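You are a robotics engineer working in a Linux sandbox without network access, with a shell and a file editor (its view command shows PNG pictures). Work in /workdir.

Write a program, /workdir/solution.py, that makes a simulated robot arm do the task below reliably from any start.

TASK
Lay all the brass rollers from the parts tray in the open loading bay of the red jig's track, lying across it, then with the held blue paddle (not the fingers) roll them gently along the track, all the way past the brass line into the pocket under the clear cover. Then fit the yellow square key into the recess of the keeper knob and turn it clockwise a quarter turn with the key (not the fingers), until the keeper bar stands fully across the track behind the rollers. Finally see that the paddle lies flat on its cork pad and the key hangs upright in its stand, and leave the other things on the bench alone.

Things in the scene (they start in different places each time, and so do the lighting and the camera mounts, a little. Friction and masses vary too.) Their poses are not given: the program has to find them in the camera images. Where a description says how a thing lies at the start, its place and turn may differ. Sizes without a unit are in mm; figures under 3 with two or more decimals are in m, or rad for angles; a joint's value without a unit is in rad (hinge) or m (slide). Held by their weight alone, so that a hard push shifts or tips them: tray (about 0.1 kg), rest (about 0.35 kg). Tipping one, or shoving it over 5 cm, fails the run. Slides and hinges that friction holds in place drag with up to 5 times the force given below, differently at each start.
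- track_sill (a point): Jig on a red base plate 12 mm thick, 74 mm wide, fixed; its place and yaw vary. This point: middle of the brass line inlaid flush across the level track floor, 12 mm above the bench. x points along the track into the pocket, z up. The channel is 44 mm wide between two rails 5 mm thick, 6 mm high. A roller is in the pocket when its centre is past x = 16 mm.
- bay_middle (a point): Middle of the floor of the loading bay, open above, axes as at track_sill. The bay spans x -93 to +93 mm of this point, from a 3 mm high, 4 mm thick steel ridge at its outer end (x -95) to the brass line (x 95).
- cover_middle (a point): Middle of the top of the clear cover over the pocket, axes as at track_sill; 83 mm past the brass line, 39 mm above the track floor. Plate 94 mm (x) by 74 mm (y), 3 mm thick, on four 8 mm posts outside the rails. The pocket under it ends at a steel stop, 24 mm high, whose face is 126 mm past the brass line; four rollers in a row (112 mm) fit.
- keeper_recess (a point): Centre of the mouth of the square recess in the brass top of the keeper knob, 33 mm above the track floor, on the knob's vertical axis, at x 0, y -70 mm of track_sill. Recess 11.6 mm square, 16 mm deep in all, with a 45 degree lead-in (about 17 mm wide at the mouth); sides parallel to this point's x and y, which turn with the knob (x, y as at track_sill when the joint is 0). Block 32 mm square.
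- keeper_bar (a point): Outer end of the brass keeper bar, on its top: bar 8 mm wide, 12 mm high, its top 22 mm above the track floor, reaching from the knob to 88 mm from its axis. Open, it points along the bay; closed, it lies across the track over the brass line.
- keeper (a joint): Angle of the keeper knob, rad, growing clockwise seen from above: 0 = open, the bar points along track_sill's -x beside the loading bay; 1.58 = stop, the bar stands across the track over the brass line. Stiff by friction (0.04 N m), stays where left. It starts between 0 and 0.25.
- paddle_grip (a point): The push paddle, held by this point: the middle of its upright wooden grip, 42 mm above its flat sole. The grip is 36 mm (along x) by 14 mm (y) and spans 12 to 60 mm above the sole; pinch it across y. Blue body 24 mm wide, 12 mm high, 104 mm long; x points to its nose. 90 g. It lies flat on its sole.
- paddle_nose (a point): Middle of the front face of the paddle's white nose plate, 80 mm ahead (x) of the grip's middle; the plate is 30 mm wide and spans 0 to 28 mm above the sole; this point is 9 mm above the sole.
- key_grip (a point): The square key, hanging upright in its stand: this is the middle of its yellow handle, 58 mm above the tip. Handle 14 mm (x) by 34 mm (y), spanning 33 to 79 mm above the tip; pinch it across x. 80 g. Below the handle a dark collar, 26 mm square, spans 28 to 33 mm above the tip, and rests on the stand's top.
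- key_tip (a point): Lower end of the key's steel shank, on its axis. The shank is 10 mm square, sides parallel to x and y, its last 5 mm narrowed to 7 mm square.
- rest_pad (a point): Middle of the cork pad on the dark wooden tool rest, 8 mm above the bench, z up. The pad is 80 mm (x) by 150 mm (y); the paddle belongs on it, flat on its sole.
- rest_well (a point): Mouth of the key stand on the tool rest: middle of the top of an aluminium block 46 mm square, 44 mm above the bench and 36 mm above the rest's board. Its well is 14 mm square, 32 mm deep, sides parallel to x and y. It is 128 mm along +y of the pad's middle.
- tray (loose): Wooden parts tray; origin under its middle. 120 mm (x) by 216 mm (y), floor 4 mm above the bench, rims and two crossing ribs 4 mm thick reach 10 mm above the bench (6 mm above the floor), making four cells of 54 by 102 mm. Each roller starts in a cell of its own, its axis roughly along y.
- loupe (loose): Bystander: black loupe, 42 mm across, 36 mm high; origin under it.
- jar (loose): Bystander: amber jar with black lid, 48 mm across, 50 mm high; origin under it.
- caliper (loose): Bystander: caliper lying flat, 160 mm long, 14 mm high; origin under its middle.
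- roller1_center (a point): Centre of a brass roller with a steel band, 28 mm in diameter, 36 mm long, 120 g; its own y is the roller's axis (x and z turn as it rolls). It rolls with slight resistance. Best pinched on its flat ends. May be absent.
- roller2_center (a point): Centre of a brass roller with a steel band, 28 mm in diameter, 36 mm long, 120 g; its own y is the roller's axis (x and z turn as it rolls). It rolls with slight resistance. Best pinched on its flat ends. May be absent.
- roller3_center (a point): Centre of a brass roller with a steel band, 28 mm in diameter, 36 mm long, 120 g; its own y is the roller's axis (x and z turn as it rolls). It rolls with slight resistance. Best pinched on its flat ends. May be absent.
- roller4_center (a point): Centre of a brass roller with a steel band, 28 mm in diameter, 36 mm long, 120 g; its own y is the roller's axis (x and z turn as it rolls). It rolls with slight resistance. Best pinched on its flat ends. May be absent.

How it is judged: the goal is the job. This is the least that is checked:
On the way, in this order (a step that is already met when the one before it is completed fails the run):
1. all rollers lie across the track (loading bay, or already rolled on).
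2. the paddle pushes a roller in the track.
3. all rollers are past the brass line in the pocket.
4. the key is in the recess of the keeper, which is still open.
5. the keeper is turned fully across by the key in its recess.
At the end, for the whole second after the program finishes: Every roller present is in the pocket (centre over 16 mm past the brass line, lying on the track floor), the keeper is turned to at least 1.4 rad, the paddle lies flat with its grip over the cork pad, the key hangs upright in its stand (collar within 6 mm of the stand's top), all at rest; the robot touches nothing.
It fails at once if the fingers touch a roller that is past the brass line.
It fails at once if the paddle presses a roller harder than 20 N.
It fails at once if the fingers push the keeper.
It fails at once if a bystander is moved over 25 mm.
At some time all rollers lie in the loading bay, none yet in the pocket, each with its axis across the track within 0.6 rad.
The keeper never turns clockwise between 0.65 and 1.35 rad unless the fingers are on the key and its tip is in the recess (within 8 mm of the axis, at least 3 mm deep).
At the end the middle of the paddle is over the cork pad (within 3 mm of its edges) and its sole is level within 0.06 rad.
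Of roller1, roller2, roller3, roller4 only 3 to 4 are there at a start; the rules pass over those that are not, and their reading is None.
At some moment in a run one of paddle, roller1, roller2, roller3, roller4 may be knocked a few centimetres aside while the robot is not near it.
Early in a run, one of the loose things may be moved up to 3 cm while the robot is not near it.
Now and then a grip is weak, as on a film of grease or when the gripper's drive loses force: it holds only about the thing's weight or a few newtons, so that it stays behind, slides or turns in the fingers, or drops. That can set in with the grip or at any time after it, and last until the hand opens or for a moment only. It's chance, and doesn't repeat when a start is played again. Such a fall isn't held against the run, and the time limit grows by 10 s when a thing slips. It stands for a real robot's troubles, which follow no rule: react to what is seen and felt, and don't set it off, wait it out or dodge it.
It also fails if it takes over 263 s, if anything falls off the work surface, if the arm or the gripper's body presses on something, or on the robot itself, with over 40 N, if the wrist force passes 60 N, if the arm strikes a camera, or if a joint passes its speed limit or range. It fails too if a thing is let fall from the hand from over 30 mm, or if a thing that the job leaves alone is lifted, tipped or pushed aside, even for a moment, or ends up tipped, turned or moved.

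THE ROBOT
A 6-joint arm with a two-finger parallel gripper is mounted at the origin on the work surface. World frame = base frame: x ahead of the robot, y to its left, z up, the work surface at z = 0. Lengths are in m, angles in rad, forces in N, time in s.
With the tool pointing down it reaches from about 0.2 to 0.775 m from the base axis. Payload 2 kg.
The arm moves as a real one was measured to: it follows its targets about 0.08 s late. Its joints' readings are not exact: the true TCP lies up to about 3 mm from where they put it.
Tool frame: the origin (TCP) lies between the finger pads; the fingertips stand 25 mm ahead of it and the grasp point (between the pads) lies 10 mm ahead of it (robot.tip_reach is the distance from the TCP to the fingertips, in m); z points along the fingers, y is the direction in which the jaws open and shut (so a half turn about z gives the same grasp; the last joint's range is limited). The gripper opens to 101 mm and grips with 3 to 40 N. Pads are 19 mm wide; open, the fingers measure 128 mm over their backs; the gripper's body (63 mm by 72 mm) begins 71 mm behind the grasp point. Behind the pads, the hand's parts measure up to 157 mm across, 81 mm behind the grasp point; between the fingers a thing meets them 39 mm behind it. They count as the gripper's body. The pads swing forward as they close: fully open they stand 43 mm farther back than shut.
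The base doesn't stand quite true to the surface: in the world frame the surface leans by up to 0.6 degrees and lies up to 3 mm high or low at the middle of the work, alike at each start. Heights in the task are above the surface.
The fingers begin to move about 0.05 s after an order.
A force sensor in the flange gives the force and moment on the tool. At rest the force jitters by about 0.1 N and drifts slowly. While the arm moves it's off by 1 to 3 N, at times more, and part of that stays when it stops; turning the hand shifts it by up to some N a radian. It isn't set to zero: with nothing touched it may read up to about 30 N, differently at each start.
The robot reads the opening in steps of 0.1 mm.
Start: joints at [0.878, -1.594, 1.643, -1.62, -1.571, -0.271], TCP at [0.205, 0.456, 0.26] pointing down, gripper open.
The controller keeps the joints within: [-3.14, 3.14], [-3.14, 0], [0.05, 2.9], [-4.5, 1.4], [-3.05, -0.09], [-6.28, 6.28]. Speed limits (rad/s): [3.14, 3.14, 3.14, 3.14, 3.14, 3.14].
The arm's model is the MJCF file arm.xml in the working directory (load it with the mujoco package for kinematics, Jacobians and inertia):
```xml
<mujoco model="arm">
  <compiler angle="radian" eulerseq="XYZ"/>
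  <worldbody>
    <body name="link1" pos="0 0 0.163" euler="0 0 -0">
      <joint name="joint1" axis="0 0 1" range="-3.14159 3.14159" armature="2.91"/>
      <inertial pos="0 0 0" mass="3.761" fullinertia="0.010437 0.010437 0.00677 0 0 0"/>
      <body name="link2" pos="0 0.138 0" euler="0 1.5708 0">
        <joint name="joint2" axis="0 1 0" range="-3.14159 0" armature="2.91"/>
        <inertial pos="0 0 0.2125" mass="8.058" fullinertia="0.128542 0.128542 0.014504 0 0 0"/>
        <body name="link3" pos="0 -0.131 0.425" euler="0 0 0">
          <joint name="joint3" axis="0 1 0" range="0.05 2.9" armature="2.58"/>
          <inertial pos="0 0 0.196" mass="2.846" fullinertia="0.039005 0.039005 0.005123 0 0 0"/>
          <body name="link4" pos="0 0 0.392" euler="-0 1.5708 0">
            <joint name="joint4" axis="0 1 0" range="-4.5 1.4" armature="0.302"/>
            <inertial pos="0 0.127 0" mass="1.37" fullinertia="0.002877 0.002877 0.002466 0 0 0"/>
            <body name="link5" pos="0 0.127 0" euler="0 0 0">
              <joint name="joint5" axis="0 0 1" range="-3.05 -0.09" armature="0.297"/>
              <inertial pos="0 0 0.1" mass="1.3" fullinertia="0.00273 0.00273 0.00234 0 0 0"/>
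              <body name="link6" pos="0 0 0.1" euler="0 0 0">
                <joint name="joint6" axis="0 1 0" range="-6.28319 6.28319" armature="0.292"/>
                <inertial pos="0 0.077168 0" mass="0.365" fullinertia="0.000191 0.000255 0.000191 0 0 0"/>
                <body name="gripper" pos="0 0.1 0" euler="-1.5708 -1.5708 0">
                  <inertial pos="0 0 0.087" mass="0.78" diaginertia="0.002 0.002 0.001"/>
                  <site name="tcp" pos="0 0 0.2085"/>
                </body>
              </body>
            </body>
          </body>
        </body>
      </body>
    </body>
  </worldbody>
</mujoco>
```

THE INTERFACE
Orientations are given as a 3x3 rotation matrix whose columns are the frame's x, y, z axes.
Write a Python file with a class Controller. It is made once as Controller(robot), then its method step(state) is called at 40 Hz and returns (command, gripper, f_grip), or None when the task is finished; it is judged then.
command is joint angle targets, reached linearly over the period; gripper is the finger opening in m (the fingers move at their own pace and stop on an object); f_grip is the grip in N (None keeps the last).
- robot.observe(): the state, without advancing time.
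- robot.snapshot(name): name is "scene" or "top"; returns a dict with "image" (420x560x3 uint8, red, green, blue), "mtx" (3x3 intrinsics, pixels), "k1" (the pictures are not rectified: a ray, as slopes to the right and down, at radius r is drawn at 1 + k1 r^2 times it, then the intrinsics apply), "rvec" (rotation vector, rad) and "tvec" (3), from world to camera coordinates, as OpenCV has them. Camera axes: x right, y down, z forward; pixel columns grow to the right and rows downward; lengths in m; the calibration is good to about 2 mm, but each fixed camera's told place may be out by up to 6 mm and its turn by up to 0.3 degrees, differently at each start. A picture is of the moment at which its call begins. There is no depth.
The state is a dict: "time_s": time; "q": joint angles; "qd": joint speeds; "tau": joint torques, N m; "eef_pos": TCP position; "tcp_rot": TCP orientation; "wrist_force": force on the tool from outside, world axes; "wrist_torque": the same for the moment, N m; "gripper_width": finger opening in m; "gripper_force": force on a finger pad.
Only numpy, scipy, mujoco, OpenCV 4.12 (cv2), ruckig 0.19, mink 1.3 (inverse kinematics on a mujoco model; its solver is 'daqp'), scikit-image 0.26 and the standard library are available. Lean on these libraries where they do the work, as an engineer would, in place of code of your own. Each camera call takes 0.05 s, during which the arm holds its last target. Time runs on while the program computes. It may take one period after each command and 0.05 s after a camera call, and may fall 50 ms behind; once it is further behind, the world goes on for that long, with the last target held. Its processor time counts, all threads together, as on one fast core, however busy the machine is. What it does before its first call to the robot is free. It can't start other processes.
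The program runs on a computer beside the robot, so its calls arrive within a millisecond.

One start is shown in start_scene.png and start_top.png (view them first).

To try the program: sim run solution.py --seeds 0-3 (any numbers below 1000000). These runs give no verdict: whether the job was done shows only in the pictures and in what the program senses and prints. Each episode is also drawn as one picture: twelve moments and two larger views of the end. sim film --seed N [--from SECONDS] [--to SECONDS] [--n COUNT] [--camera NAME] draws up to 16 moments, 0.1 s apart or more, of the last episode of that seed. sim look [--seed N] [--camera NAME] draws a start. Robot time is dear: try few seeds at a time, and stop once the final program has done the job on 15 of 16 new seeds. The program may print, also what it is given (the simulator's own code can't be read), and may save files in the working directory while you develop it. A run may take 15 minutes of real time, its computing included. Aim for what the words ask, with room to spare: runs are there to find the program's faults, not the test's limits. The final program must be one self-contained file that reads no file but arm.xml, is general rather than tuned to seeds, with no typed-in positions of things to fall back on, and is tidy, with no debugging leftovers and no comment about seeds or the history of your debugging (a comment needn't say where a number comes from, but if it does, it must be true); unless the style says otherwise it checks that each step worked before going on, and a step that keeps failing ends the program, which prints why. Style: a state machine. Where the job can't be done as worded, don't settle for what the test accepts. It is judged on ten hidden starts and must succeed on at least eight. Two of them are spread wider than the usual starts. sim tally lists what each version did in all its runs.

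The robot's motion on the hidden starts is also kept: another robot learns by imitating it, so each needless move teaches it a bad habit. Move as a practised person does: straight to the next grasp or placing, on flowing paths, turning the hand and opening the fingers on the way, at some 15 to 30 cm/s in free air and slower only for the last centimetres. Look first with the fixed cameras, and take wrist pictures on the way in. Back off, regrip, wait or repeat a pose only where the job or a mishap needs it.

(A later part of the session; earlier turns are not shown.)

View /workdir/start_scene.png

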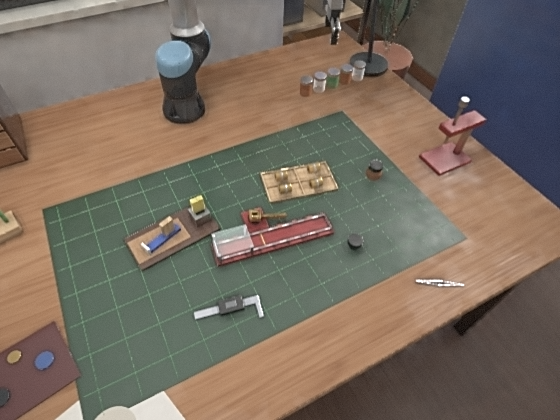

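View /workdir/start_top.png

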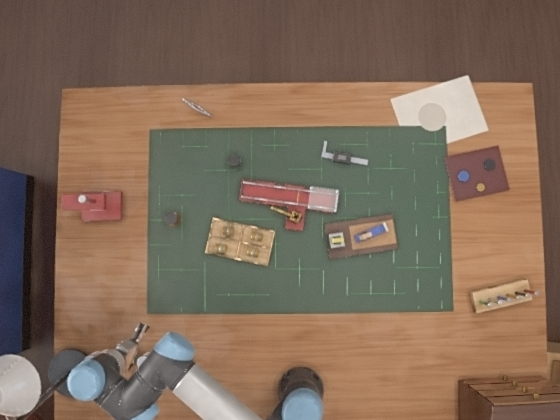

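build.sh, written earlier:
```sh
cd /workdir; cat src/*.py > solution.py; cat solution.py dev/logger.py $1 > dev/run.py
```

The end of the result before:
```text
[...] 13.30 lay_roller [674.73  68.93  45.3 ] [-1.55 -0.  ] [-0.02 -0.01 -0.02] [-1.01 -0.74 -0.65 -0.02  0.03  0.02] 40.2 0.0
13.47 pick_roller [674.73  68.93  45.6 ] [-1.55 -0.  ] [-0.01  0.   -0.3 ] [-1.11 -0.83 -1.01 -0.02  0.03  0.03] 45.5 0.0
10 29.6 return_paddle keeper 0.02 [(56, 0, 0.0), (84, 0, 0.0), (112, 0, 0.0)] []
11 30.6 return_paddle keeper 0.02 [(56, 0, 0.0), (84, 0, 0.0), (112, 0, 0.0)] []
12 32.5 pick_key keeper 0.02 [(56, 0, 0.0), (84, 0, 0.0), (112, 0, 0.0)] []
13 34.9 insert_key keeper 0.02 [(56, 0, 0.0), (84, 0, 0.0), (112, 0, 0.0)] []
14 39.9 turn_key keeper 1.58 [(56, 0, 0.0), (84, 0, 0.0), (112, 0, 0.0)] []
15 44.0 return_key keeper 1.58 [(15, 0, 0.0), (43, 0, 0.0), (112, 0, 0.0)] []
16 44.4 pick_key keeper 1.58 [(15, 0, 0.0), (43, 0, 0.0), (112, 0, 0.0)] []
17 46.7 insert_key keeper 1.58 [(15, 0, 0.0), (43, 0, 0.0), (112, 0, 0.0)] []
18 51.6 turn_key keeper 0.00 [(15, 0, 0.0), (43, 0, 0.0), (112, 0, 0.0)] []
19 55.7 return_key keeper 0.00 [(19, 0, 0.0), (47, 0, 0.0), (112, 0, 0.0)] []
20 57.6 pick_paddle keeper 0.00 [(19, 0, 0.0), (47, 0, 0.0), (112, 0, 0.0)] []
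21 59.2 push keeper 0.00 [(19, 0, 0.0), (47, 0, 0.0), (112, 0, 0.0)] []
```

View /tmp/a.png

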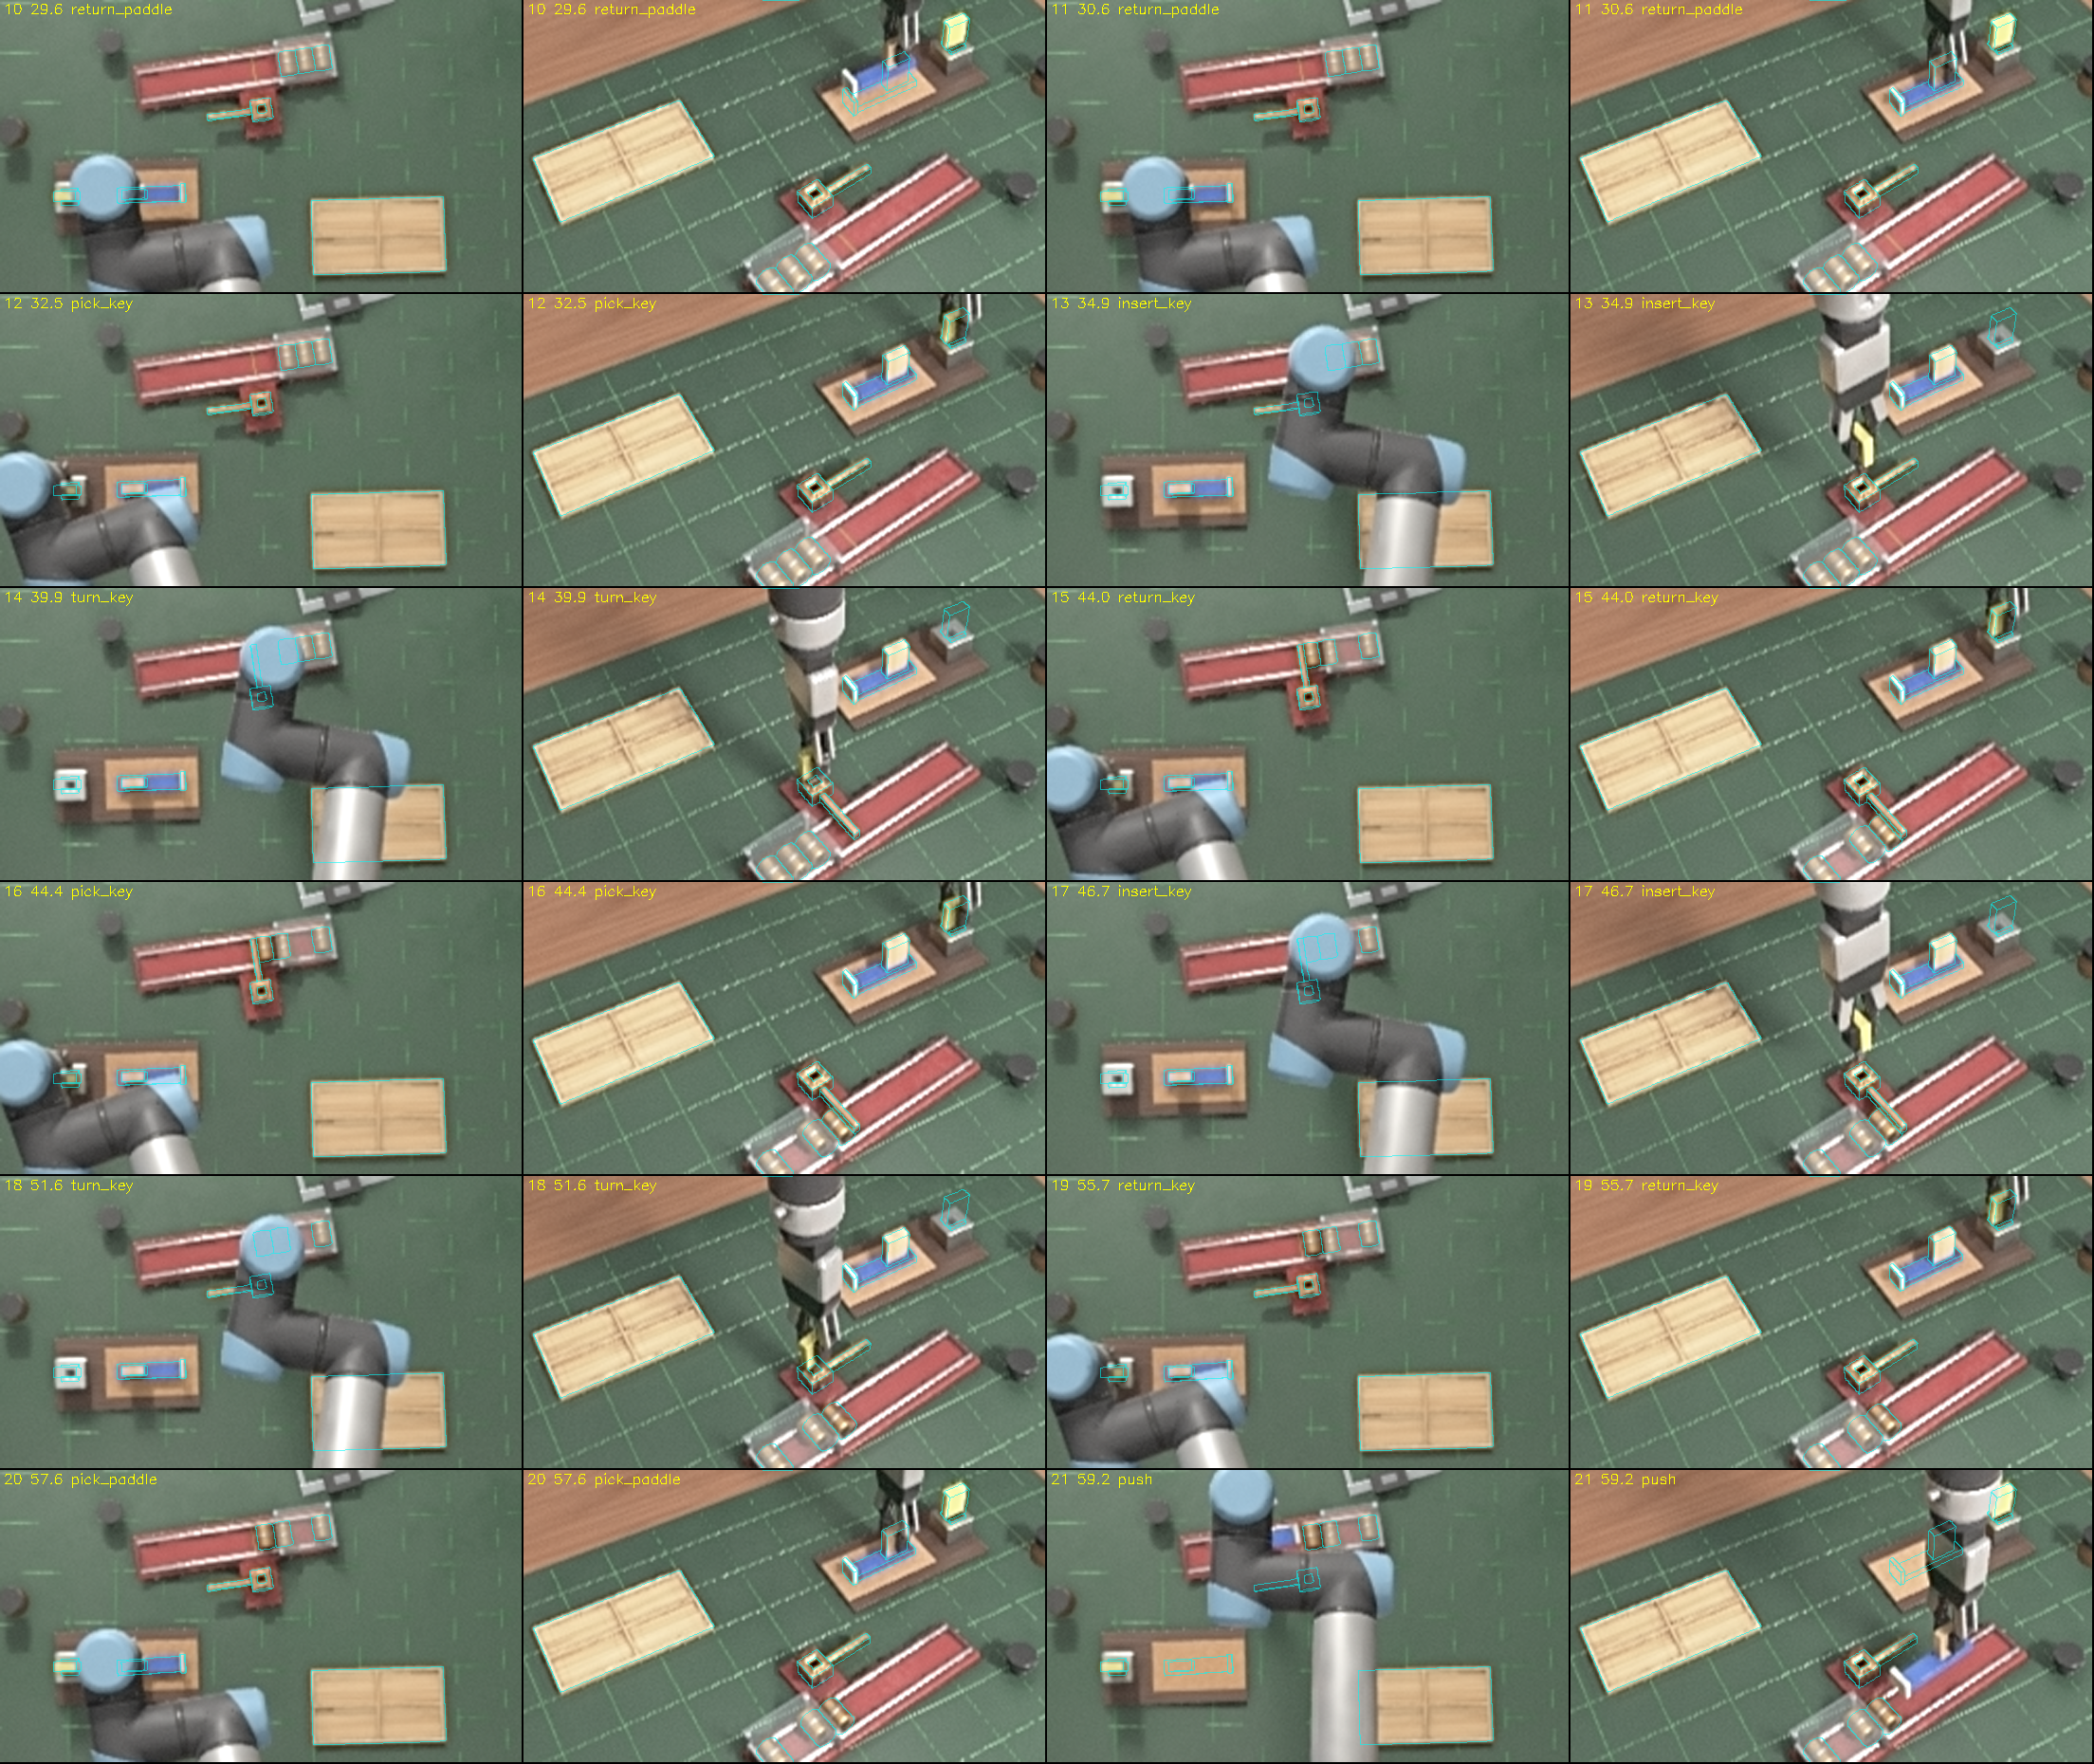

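```bash
cd /workdir && cat > dev/grip.py <<'E'
from util2 import *
for a in sys.argv[1:]:
    R=read(int(a));last=None;print(a,R['say'])
    for st,h,o,cur in R['tick']:
        k=(round(st['gripper_width']*1e3,1),st['gripper_force'])
        if o==0 and k[1]>0 and (last is None or abs(k[0]-last[0])>.15 or abs(k[1]-last[1])>1.5): print('  %.2f %s z%.0f w%.1f f%.1f'%(st['time_s'],cur,h[2]*1e3,*k),end=';');last=k
        if o>0 and last: last=None;print()
E
dev/py dev/grip.py 1799224143658254405 1799224143524368499 1799224143654664852 1799224143733456268
cat > dev/held.py <<'E'
from util2 import *
ims=[]
for a in sys.argv[1:]:
  R=read(int(a))
  for i,L in enumerate(R['look']):
    if L['held'] in('paddle','key') and L['cur'] in('push','return_paddle','insert_key','recover'):
        S=scene_at(R,i,False);v=S.views['scene'];kind=THE_PADDLE if L['held']=='paddle' else THE_KEY
        seen=S.in_hand(kind,L['grasp']);d=seen@inverse(L['grasp']);print(a,i,L['t'],L['cur'],seen is not L['grasp'],(seen-L['grasp'])[:3,3]*1e3,'%.3f'%np.arctan2(d[0,2],d[2,2]))
        im=overlay(v.camera,rgb(R,i,'scene'),[(kind.shape,v.hand@L['grasp'])],6,10);cv2.putText(im,'%s %.0f %d'%(a[-4:],L['t'],seen is not L['grasp']),(3,14),0,.5,(255,255,0));ims.append(im)
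sheet(ims,5,'/tmp/a.png')
E
dev/py dev/held.py 1799224143658254405 1799224143524368499
```

View /tmp/a.png

```text
1799224143658254405 [(8.0583, 'the roller touched down 5 mm early'), (59.2, 'the paddle has moved in the fingers'), (83.275, 'done: 3 rollers are in the pocket, the keeper is closed and the tools are back')]
  5.66 pick_roller z34 w35.5 f18.0;  6.11 lay_roller z88 w35.5 f14.0;  6.13 lay_roller z91 w35.6 f12.2;  6.18 lay_roller z96 w35.1 f24.3;  7.91 lay_roller z47 w35.1 f27.5;  7.96 lay_roller z47 w35.1 f25.0;
  11.31 pick_roller z34 w35.6 f17.8;
  17.21 pick_roller z34 w35.6 f17.7;
  22.52 pick_paddle z59 w16.0 f0.2;  22.55 pick_paddle z59 w13.4 f22.2;  22.57 pick_paddle z59 w13.1 f32.2;
  32.67 pick_key z83 w16.0 f0.0;  32.70 pick_key z83 w13.4 f23.6;  32.73 pick_key z83 w13.1 f34.7;  36.17 insert_key z105 w13.1 f36.6;  36.67 insert_key z103 w13.1 f34.6;
  44.55 pick_key z83 w13.4 f23.4;  44.58 pick_key z83 w13.1 f34.8;
  57.73 pick_paddle z59 w16.0 f0.0;  57.75 pick_paddle z59 w13.4 f22.5;  57.77 push z59 w13.2 f31.9;  58.85 push z122 w13.8 f11.6;  58.88 push z121 w13.8 f8.2;  58.90 push z120 w13.0 f40.8;  61.35 return_paddle z61 w13.0 f43.4;  61.40 return_paddle z61 w13.0 f40.7;
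  62.67 pick_paddle z59 w16.0 f0.1;  62.70 pick_paddle z59 w13.5 f22.3;  62.73 pick_paddle z59 w13.2 f31.8;
  71.08 pick_key z83 w13.4 f23.3;  71.10 pick_key z83 w13.1 f34.8;  74.55 insert_key z105 w13.1 f36.7;  75.05 insert_key z103 w13.1 f34.6;
1799224143524368499 [(13.2, 'the roller touched down 3 mm early'), (22.7167, 'the paddle has moved in the fingers'), (33.9833, 'a roller is not in the pocket'), (56.6083, 'done: 3 rollers are in the pocket, the keeper is closed and the tools are back')]
  5.70 pick_roller z34 w35.5 f18.0;
  10.82 pick_roller z34 w35.5 f18.0;  12.12 lay_roller z101 w35.6 f12.2;  12.15 lay_roller z101 w35.6 f10.2;  12.18 lay_roller z101 w35.1 f25.0;  13.03 lay_roller z43 w35.1 f26.6;  13.12 lay_roller z45 w35.1 f24.7;
  16.10 pick_roller z34 w35.5 f18.1;
  21.14 pick_paddle z59 w13.5 f22.9;  21.17 pick_paddle z59 w13.2 f31.2;  21.47 push z87 w13.5 f17.9;  21.49 push z92 w13.8 f11.3;  21.52 push z97 w13.0 f39.8;  24.97 return_paddle z62 w13.0 f42.5;  25.04 return_paddle z62 w13.0 f40.3;
  26.76 pick_paddle z59 w16.0 f0.0;  26.78 pick_paddle z59 w13.5 f22.5;  26.81 pick_paddle z59 w13.2 f31.9;
  45.03 pick_key z83 w16.0 f0.0;  45.06 pick_key z83 w13.4 f23.5;  45.08 pick_key z83 w13.1 f34.6;
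1799224143654664852 [(27.9583, 'push: the grip on the paddle gave way'), (39.9083, 'insert_key: the grip on the key gave way'), (52.3333, 'done: 4 rollers are in the pocket, the keeper is closed and the tools are back')]
  5.83 pick_roller z34 w35.5 f18.1;
  11.25 pick_roller z34 w35.5 f18.0;
  16.85 pick_roller z34 w35.5 f18.2;
  22.50 pick_roller z34 w35.5 f18.2;
  27.66 pick_paddle z59 w13.2 f31.8;  27.83 push z67 w13.4 f24.7;  27.86 push z69 w13.5 f17.5;  27.88 push z71 w13.6 f15.1;  27.93 push z73 w13.0 f38.0;
  29.43 regrip z59 w13.2 f31.2;
  39.61 pick_key z83 w16.0 f0.2;  39.63 pick_key z83 w13.4 f23.5;  39.66 pick_key z83 w13.1 f34.7;  39.81 insert_key z88 w13.4 f23.5;  39.83 insert_key z90 w13.8 f10.7;  39.86 insert_key z91 w13.9 f4.3;  39.88 insert_key z91 w13.9 f2.8;
  40.93 regrip z83 w13.1 f35.5;
1799224143733456268 [(49.825, 'done: 4 rollers are in the pocket, the keeper is closed and the tools are back')]
  5.74 pick_roller z34 w35.5 f18.0;
  10.99 pick_roller z34 w36.0 f17.2;  13.32 lay_roller z42 w35.9 f18.9;
  16.39 pick_roller z34 w35.5 f18.0;
  21.92 pick_roller z34 w35.5 f17.9;
  27.27 pick_paddle z59 w13.2 f30.9;
  37.88 pick_key z83 w13.4 f22.9;  37.90 pick_key z83 w13.1 f34.5;
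1799224143658254405 9 23.925 push False [0. 0. 0.] 0.000
1799224143658254405 10 29.575 return_paddle False [0. 0. 0.] 0.000
1799224143658254405 13 34.875 insert_key False [0. 0. 0.] 0.000
1799224143658254405 17 46.675 insert_key False [0. 0. 0.] 0.000
1799224143658254405 21 59.2 push True [0.74 0.   1.45] 0.060
1799224143658254405 22 60.625 return_paddle False [0. 0. 0.] 0.000
1799224143658254405 25 64.2 push False [0. 0. 0.] 0.000
1799224143658254405 26 67.95 return_paddle False [0. 0. 0.] 0.000
1799224143658254405 29 73.25 insert_key False [0. 0. 0.] 0.000
1799224143524368499 9 22.7167 push True [-0.33  0.    1.36] 0.109
1799224143524368499 10 24.2167 return_paddle False [0. 0. 0.] -0.000
1799224143524368499 13 28.3333 push False [0. 0. 0.] 0.000
1799224143524368499 14 33.9833 return_paddle False [0. 0. 0.] 0.000
1799224143524368499 15 35.5333 push False [0. 0. 0.] 0.000
1799224143524368499 16 41.9833 return_paddle False [0. 0. 0.] 0.000
1799224143524368499 19 47.1083 insert_key False [0. 0. 0.] 0.000
```

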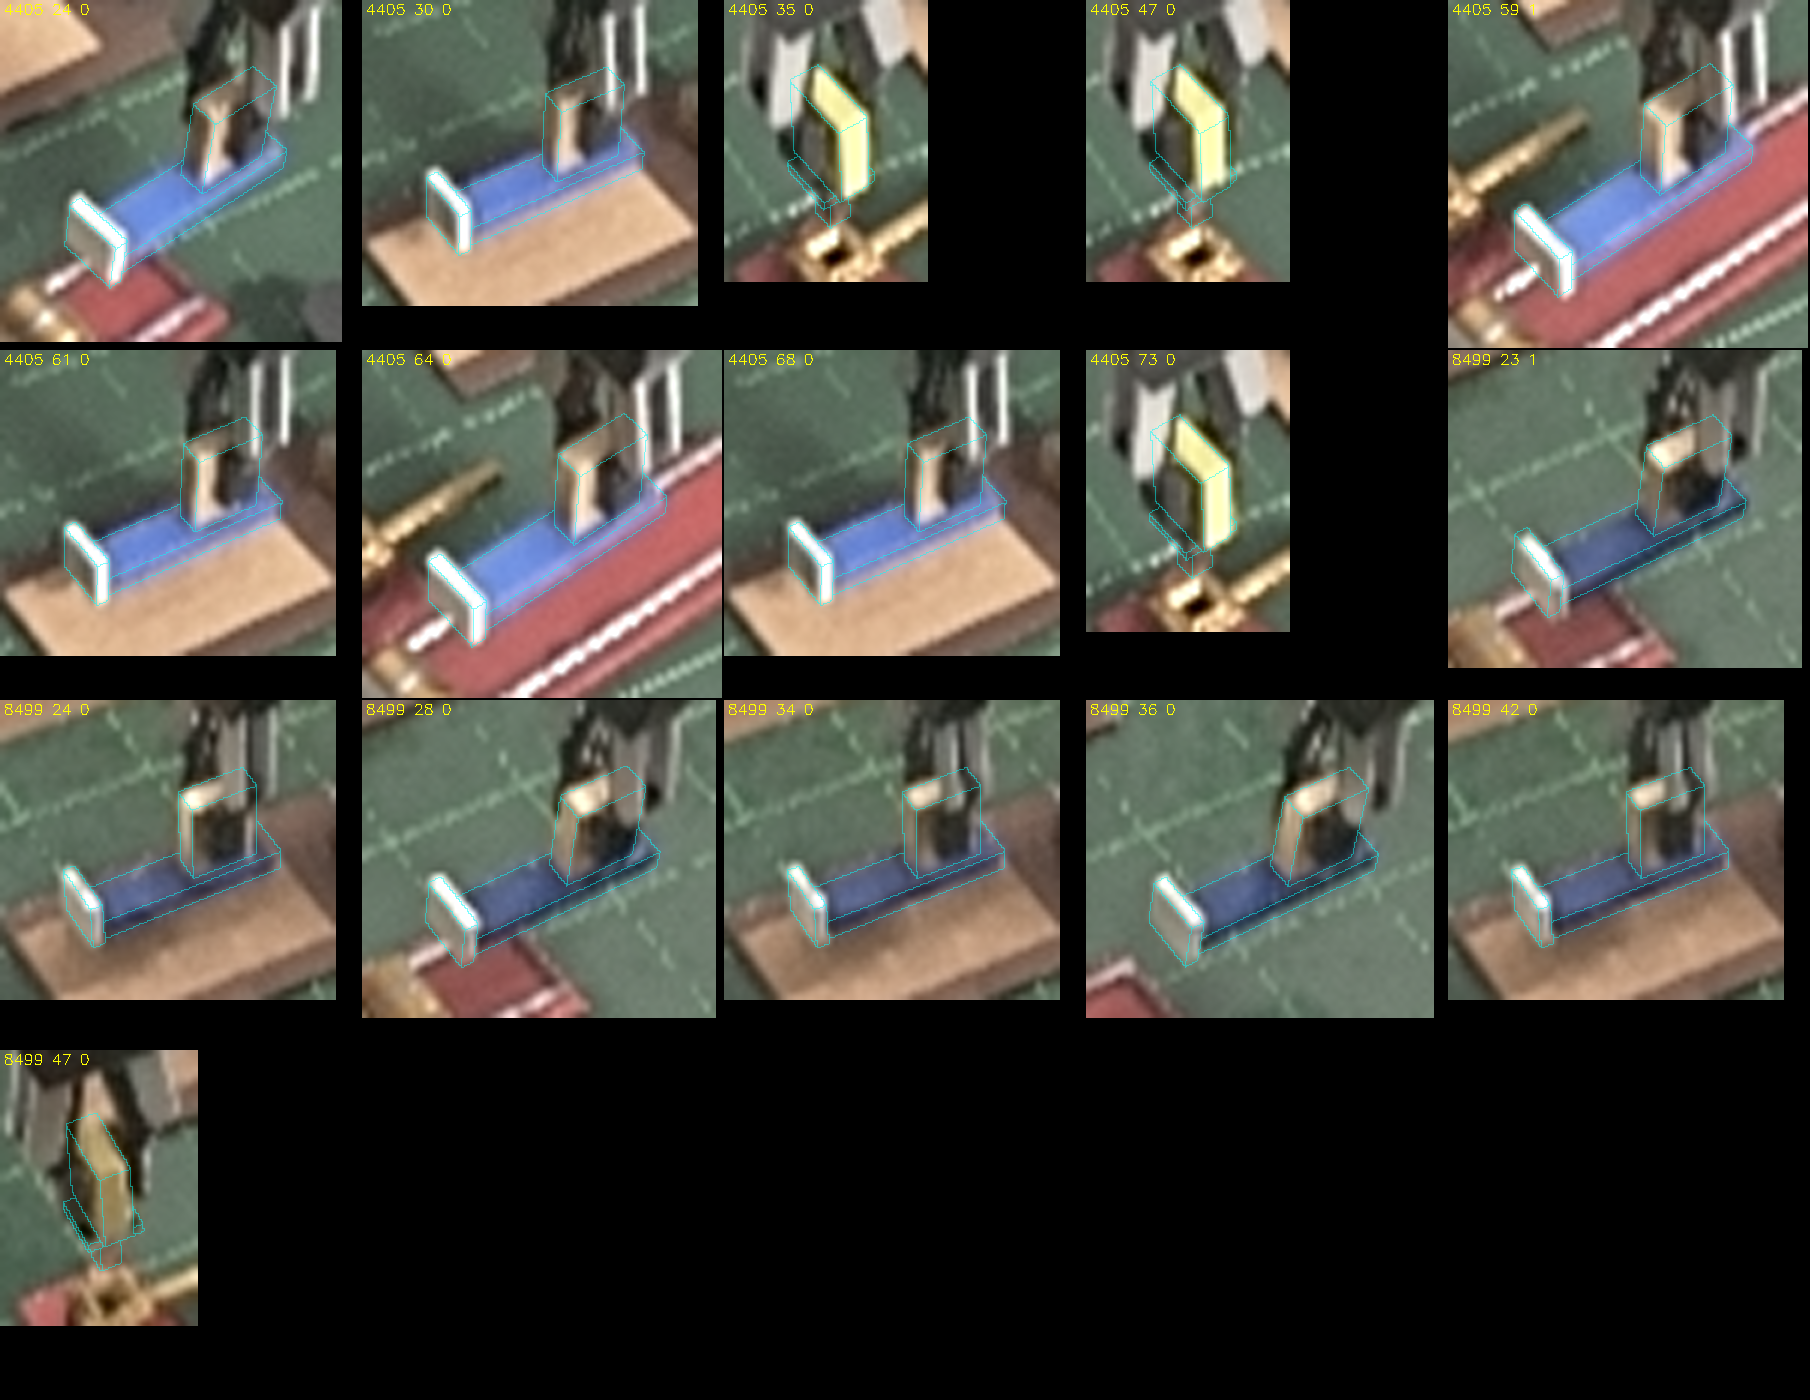

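```bash
cd /workdir && dev/py - <<'E'
from sub import *
sub(S,"""        tools = view.sample(outline(view.camera, self.tools()), apply(self.jig, grid(self.TRACK, (0.0,), 0.02)))[0]
        return self.TRACK[row_of_rollers(filled * (1 - tools), self.count)]
""","""        others = outline(view.camera, [(KEEPER, self.knob()), *self.tools()])
        covered = view.sample(others, apply(self.jig, grid(self.TRACK, (0.0,), 0.02)))[0]
        return self.TRACK[row_of_rollers(filled * (1 - covered), self.count)]
""",
"""    def pocketed(self, places=None):
        places = [T[0, 3] for T in self.track] if places is None else places
        return len(places) >= self.count and min(places) > (0.016 if self.keeper > 1.4 else 0.021)
""",'''    def pocketed(self):
        """Whether all the rollers are well inside the pocket, or are held there by the keeper's bar."""
        line = 0.010 if self.keeper > KEEPER_SHUT else 0.021
        return len(self.track) >= self.count and all(T[0, 3] > line for T in self.track)
''')
sub(B,"KEEPER_STOP = 1.58\n","KEEPER_STOP, KEEPER_SHUT, KEEPER_OPEN = 1.58, 1.5, 0.35\n")
sub(C,"scene.keeper > 0.35 else","scene.keeper > KEEPER_OPEN else","scene.keeper < 1.45 or","scene.keeper < KEEPER_SHUT or",
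"""        if not grasp.proper or abs(scene.keeper - self.keeper_goal()) < (0.13 if scene.pocketed() else 0.35):
""","""        if not grasp.proper or self.keeper_turned(self.keeper_goal()):
""",
"""    def pick_key(self):""","""    def keeper_turned(self, goal):
        return self.scene.keeper >= KEEPER_SHUT if goal else self.scene.keeper <= KEEPER_OPEN

    def pick_key(self):""",
"if abs(scene.keeper - goal) > 0.13:","if not self.keeper_turned(goal):",
"self.travel(goal, 0.028, 0.012, 0.04)","self.travel(goal, 0.028, 0.018, 0.04)",
"""        scene.read_track()
        scene.read_keeper()
        return self.choose()""","""        scene.read_keeper()
        scene.read_track()
        return self.choose()""")
E
sh dev/build.sh; sim run dev/run.py --seeds 4-9 | grep -v drawn
```

```text
seed 4: ran (50.73 s, 1.63 s of it while the program computed)
  peaks (forces smoothed over 0.04 s; joint_speed as a share of its limit): {'wrist_N': 19.52, 'joint_speed': 0.6}
  printed:
    id 1799224268565767485
    [  24.7 s] the roller touched down 5 mm early
       press_in short 0.0 shift [0.19 0.  ] 0.9 s
       turned, keeper 1.58 shift [ 0.07 -0.28]
       press_in short 0.0 shift [0. 0.] 1.5 s
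    [  49.3 s] done: 4 rollers are in the pocket, the keeper is closed and the tools are back
    first_look@0 first_approach@1 pickR@4 layR@6 pickR@9 layR@11 pickR@14 layR@17 pickR@20 layR@22 pick_paddle@25 push@27 return_paddle@33 pick_key@36 insert_key@38 turn_key@42 return_key@45 final_check@48 end@49
       end: keeper 1.58 track [28, 56, 84, 112] paddle [-0.93 25.42 42.  ]
seed 5: ran (52.04 s, 1.92 s of it while the program computed)
  peaks (forces smoothed over 0.04 s; joint_speed as a share of its limit): {'wrist_N': 7.76, 'joint_speed': 0.59}
  printed:
    id 1799224268565163055
    [  37.6 s] insert_key: the grip on the key gave way
       press_in short 0.0 shift [ 1.54 -0.17] 1.0 s
       turned, keeper 1.58 shift [ 0.87 -0.97]
       press_in short 0.0 shift [0. 0.] 1.5 s
    [  50.5 s] done: 4 rollers are in the pocket, the keeper is closed and the tools are back
    first_look@0 first_approach@1 pickR@4 layR@5 pickR@7 layR@10 pickR@12 layR@15 pickR@17 layR@20 pick_paddle@22 push@25 return_paddle@32 pick_key@35 insert_key@37 regrip@38 insert_key@39 turn_key@42 return_key@45 final_check@49 survey@49 end@51
       end: keeper 1.58 track [28, 56, 84, 112] paddle [-2.11 26.26 42.  ]
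seed 6: ran (7.37 s, 1.45 s of it while the program computed)
  peaks (forces smoothed over 0.04 s; joint_speed as a share of its limit): {'wrist_N': 3.31, 'joint_speed': 0.71}
  printed:
    id 1799224268568511217
    [   6.1 s] stopped: the arm can't follow the path
    first_look@0 first_approach@1 pickR@4 layR@5
       end: keeper 0.10 track [] paddle [-3.55 18.53 42.  ]
seed 7: ran (48.35 s, 1.7 s of it while the program computed)
  peaks (forces smoothed over 0.04 s; joint_speed as a share of its limit): {'wrist_N': 3.77, 'joint_speed': 0.6}
  printed:
    id 1799224268559451801
    [   6.0 s] lay_roller: the grip on the roller gave way
    [   7.2 s] lay_roller: the grip on the roller gave way
       press_in short 0.0 shift [-0.17  0.  ] 0.9 s
       turned, keeper 1.58 shift [-0.61 -0.24]
       press_in short 0.0 shift [0. 0.] 1.6 s
    [  46.9 s] done: 3 rollers are in the pocket, the keeper is closed and the tools are back
    first_look@0 first_approach@1 pickR@4 layR@6 regrip@6 layR@7 regrip@7 layR@8 pickR@11 layR@14 pickR@16 layR@19 pick_paddle@22 push@24 return_paddle@30 pick_key@33 insert_key@35 turn_key@39 return_key@42 final_check@46 end@47
       end: keeper 1.58 track [56, 84, 112] paddle [-0.04 24.9  42.  ]
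seed 8: ran (51.88 s, 2.17 s of it while the program computed)
  peaks (forces smoothed over 0.04 s; joint_speed as a share of its limit): {'wrist_N': 4.14, 'joint_speed': 0.69}
  printed:
    id 1799224276502031072
       press_in short 0.0 shift [ 0.   -0.29] 0.9 s
       turned, keeper 1.58 shift [ 0.08 -1.  ]
       press_in short 0.0 shift [0. 0.] 1.5 s
    [  50.4 s] done: 4 rollers are in the pocket, the keeper is closed and the tools are back
    first_look@0 first_approach@1 pickR@4 layR@5 pickR@8 layR@10 pickR@12 layR@15 survey@17 pickR@19 layR@21 pick_paddle@24 push@27 return_paddle@34 pick_key@37 insert_key@40 turn_key@43 return_key@46 final_check@50 end@50
       end: keeper 1.58 track [28, 56, 84, 112] paddle [-0.07 24.77 42.  ]
seed 9: ran (7.45 s, 1.52 s of it while the program computed)
  peaks (forces smoothed over 0.04 s; joint_speed as a share of its limit): {'wrist_N': 2.97, 'joint_speed': 0.69}
  printed:
    id 1799224313026214316
    [   6.2 s] stopped: the arm can't follow the path
    first_look@0 first_approach@1 pickR@4 layR@5
       end: keeper 0.07 track [] paddle [ 7.08 20.56 42.  ]
6 run
```

```bash
cd /workdir && dev/py - <<'E'
from util2 import *
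for i in (1799224268568511217,1799224313026214316):
  R=read(i)
  for st,h,o,c in R['tick'][-14::2]: print(h,st['q'],st['qd'])
  print(R['end'][0]['jig'][:3,3],heading(R['end'][0]['jig']))
E
dev/py dev/looks.py 1799224268565163055 48 52; cp /tmp/a.png /tmp/b.png; dev/py dev/looks.py 1799224276502031072 14 20; dev/py dev/grip.py 1799224268559451801
```

View /tmp/b.png

View /tmp/a.png

```text
[0.59 0.15 0.1  0.44 0.  ] [ 0.03 -1.25  1.69 -2.   -1.57 -0.24] [-0.12  0.16 -0.47  0.31 -0.   -1.8 ]
[0.6  0.14 0.1  0.54 0.  ] [ 0.02 -1.24  1.67 -1.99 -1.57 -0.33] [-0.13  0.21 -0.45  0.24 -0.   -1.9 ]
[0.61 0.14 0.1  0.63 0.  ] [ 0.02 -1.23  1.65 -1.98 -1.57 -0.43] [-0.13  0.27 -0.45  0.19 -0.   -2.11]
[0.61 0.13 0.1  0.71 0.  ] [ 0.01 -1.22  1.62 -1.97 -1.57 -0.54] [-0.13  0.28 -0.42  0.14 -0.01 -1.99]
[0.62 0.13 0.1  0.81 0.  ] [ 0.   -1.21  1.6  -1.96 -1.57 -0.63] [-0.12  0.26 -0.37  0.12  0.   -1.83]
[0.63 0.13 0.1  0.89 0.  ] [-0.   -1.19  1.58 -1.96 -1.57 -0.73] [-0.11  0.28 -0.39  0.12  0.   -1.91]
[0.63 0.12 0.1  0.96 0.  ] [-0.01 -1.18  1.56 -1.95 -1.57 -0.82] [-0.11  0.27 -0.39  0.12 -0.   -1.85]
[ 0.67 -0.05  0.01] -1.6061184022859991
[ 0.58  0.15  0.1  -0.34  0.  ] [ 0.03 -1.27  1.72 -2.02 -1.57  0.21] [-0.02  0.11 -0.5   0.39  0.    1.52]
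[ 0.59  0.15  0.1  -0.43  0.  ] [ 0.03 -1.26  1.7  -2.   -1.57  0.29] [-0.02  0.19 -0.51  0.31 -0.    1.74]
[ 0.6   0.15  0.1  -0.54  0.  ] [ 0.03 -1.25  1.67 -1.99 -1.57  0.38] [-0.02  0.25 -0.49  0.25  0.    1.85]
[ 0.61  0.15  0.1  -0.64  0.  ] [ 0.03 -1.23  1.65 -1.98 -1.57  0.48] [-0.02  0.3  -0.5   0.2  -0.    2.05]
[ 0.61  0.15  0.1  -0.72  0.  ] [ 0.03 -1.22  1.62 -1.97 -1.57  0.59] [-0.02  0.31 -0.46  0.15 -0.    1.94]
[ 0.62  0.15  0.1  -0.82  0.  ] [ 0.03 -1.2   1.6  -1.96 -1.57  0.68] [-0.02  0.29 -0.41  0.13 -0.    1.78]
[ 0.62  0.15  0.1  -0.89  0.  ] [ 0.03 -1.19  1.58 -1.96 -1.57  0.77] [-0.02  0.29 -0.41  0.12  0.    1.78]
[0.68 0.   0.01] -1.4887394668766658
18 48.5 return_key keeper 1.58 [(28, 0, 0.0), (56, 0, 0.0), (84, 0, 0.0), (112, 0, 0.0)] []
19 49.4 final_check keeper 1.58 [(28, 0, 0.0), (56, 0, 0.0), (84, 0, 0.0), (112, 0, 0.0)] []
20 50.5 survey keeper 1.58 [(28, 0, 0.0), (56, 0, 0.0), (84, 0, 0.0), (112, 0, 0.0)] []
21 50.5 final_check keeper 1.58 [(28, 0, 0.0), (56, 0, 0.0), (84, 0, 0.0), (112, 0, 0.0)] []
6 14.7 pick_roller keeper 0.01 [(-145, -1, -0.01), (-117, 0, -0.02)] [(516.0, 178.0, 18.0, -0.01)]
7 17.1 lay_roller keeper 0.01 [(-145, -1, -0.01), (-117, 0, -0.02), (-83, 0, 0.0)] [(516.0, 178.0, 18.0, -0.01)]
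8 18.9 survey keeper 0.01 [(-174, -2, -0.01), (-146, -1, 0.0), (-118, 1, -0.01)] []
1799224268559451801 [(5.9667, 'lay_roller: the grip on the roller gave way'), (7.1917, 'lay_roller: the grip on the roller gave way'), (46.9, 'done: 3 rollers are in the pocket, the keeper is closed and the tools are back')]
  5.72 pick_roller z34 w35.5 f18.1;  5.89 lay_roller z40 w35.8 f9.7;  5.92 lay_roller z41 w35.8 f5.6;  5.97 regrip z42 w35.9 f3.8;
  6.99 regrip z34 w35.5 f18.1;  7.12 lay_roller z36 w35.8 f9.8;  7.14 lay_roller z37 w35.8 f5.9;  7.19 regrip z37 w35.9 f4.1;
  8.09 regrip z34 w35.5 f18.2;
  13.57 pick_roller z34 w35.5 f18.3;
  19.04 pick_roller z34 w35.5 f18.1;
  24.43 pick_paddle z59 w13.4 f22.7;  24.45 push z59 w13.2 f31.9;
  34.90 pick_key z83 w16.0 f0.7;  34.92 pick_key z83 w13.4 f23.4;  34.95 pick_key z83 w13.1 f34.7;
```

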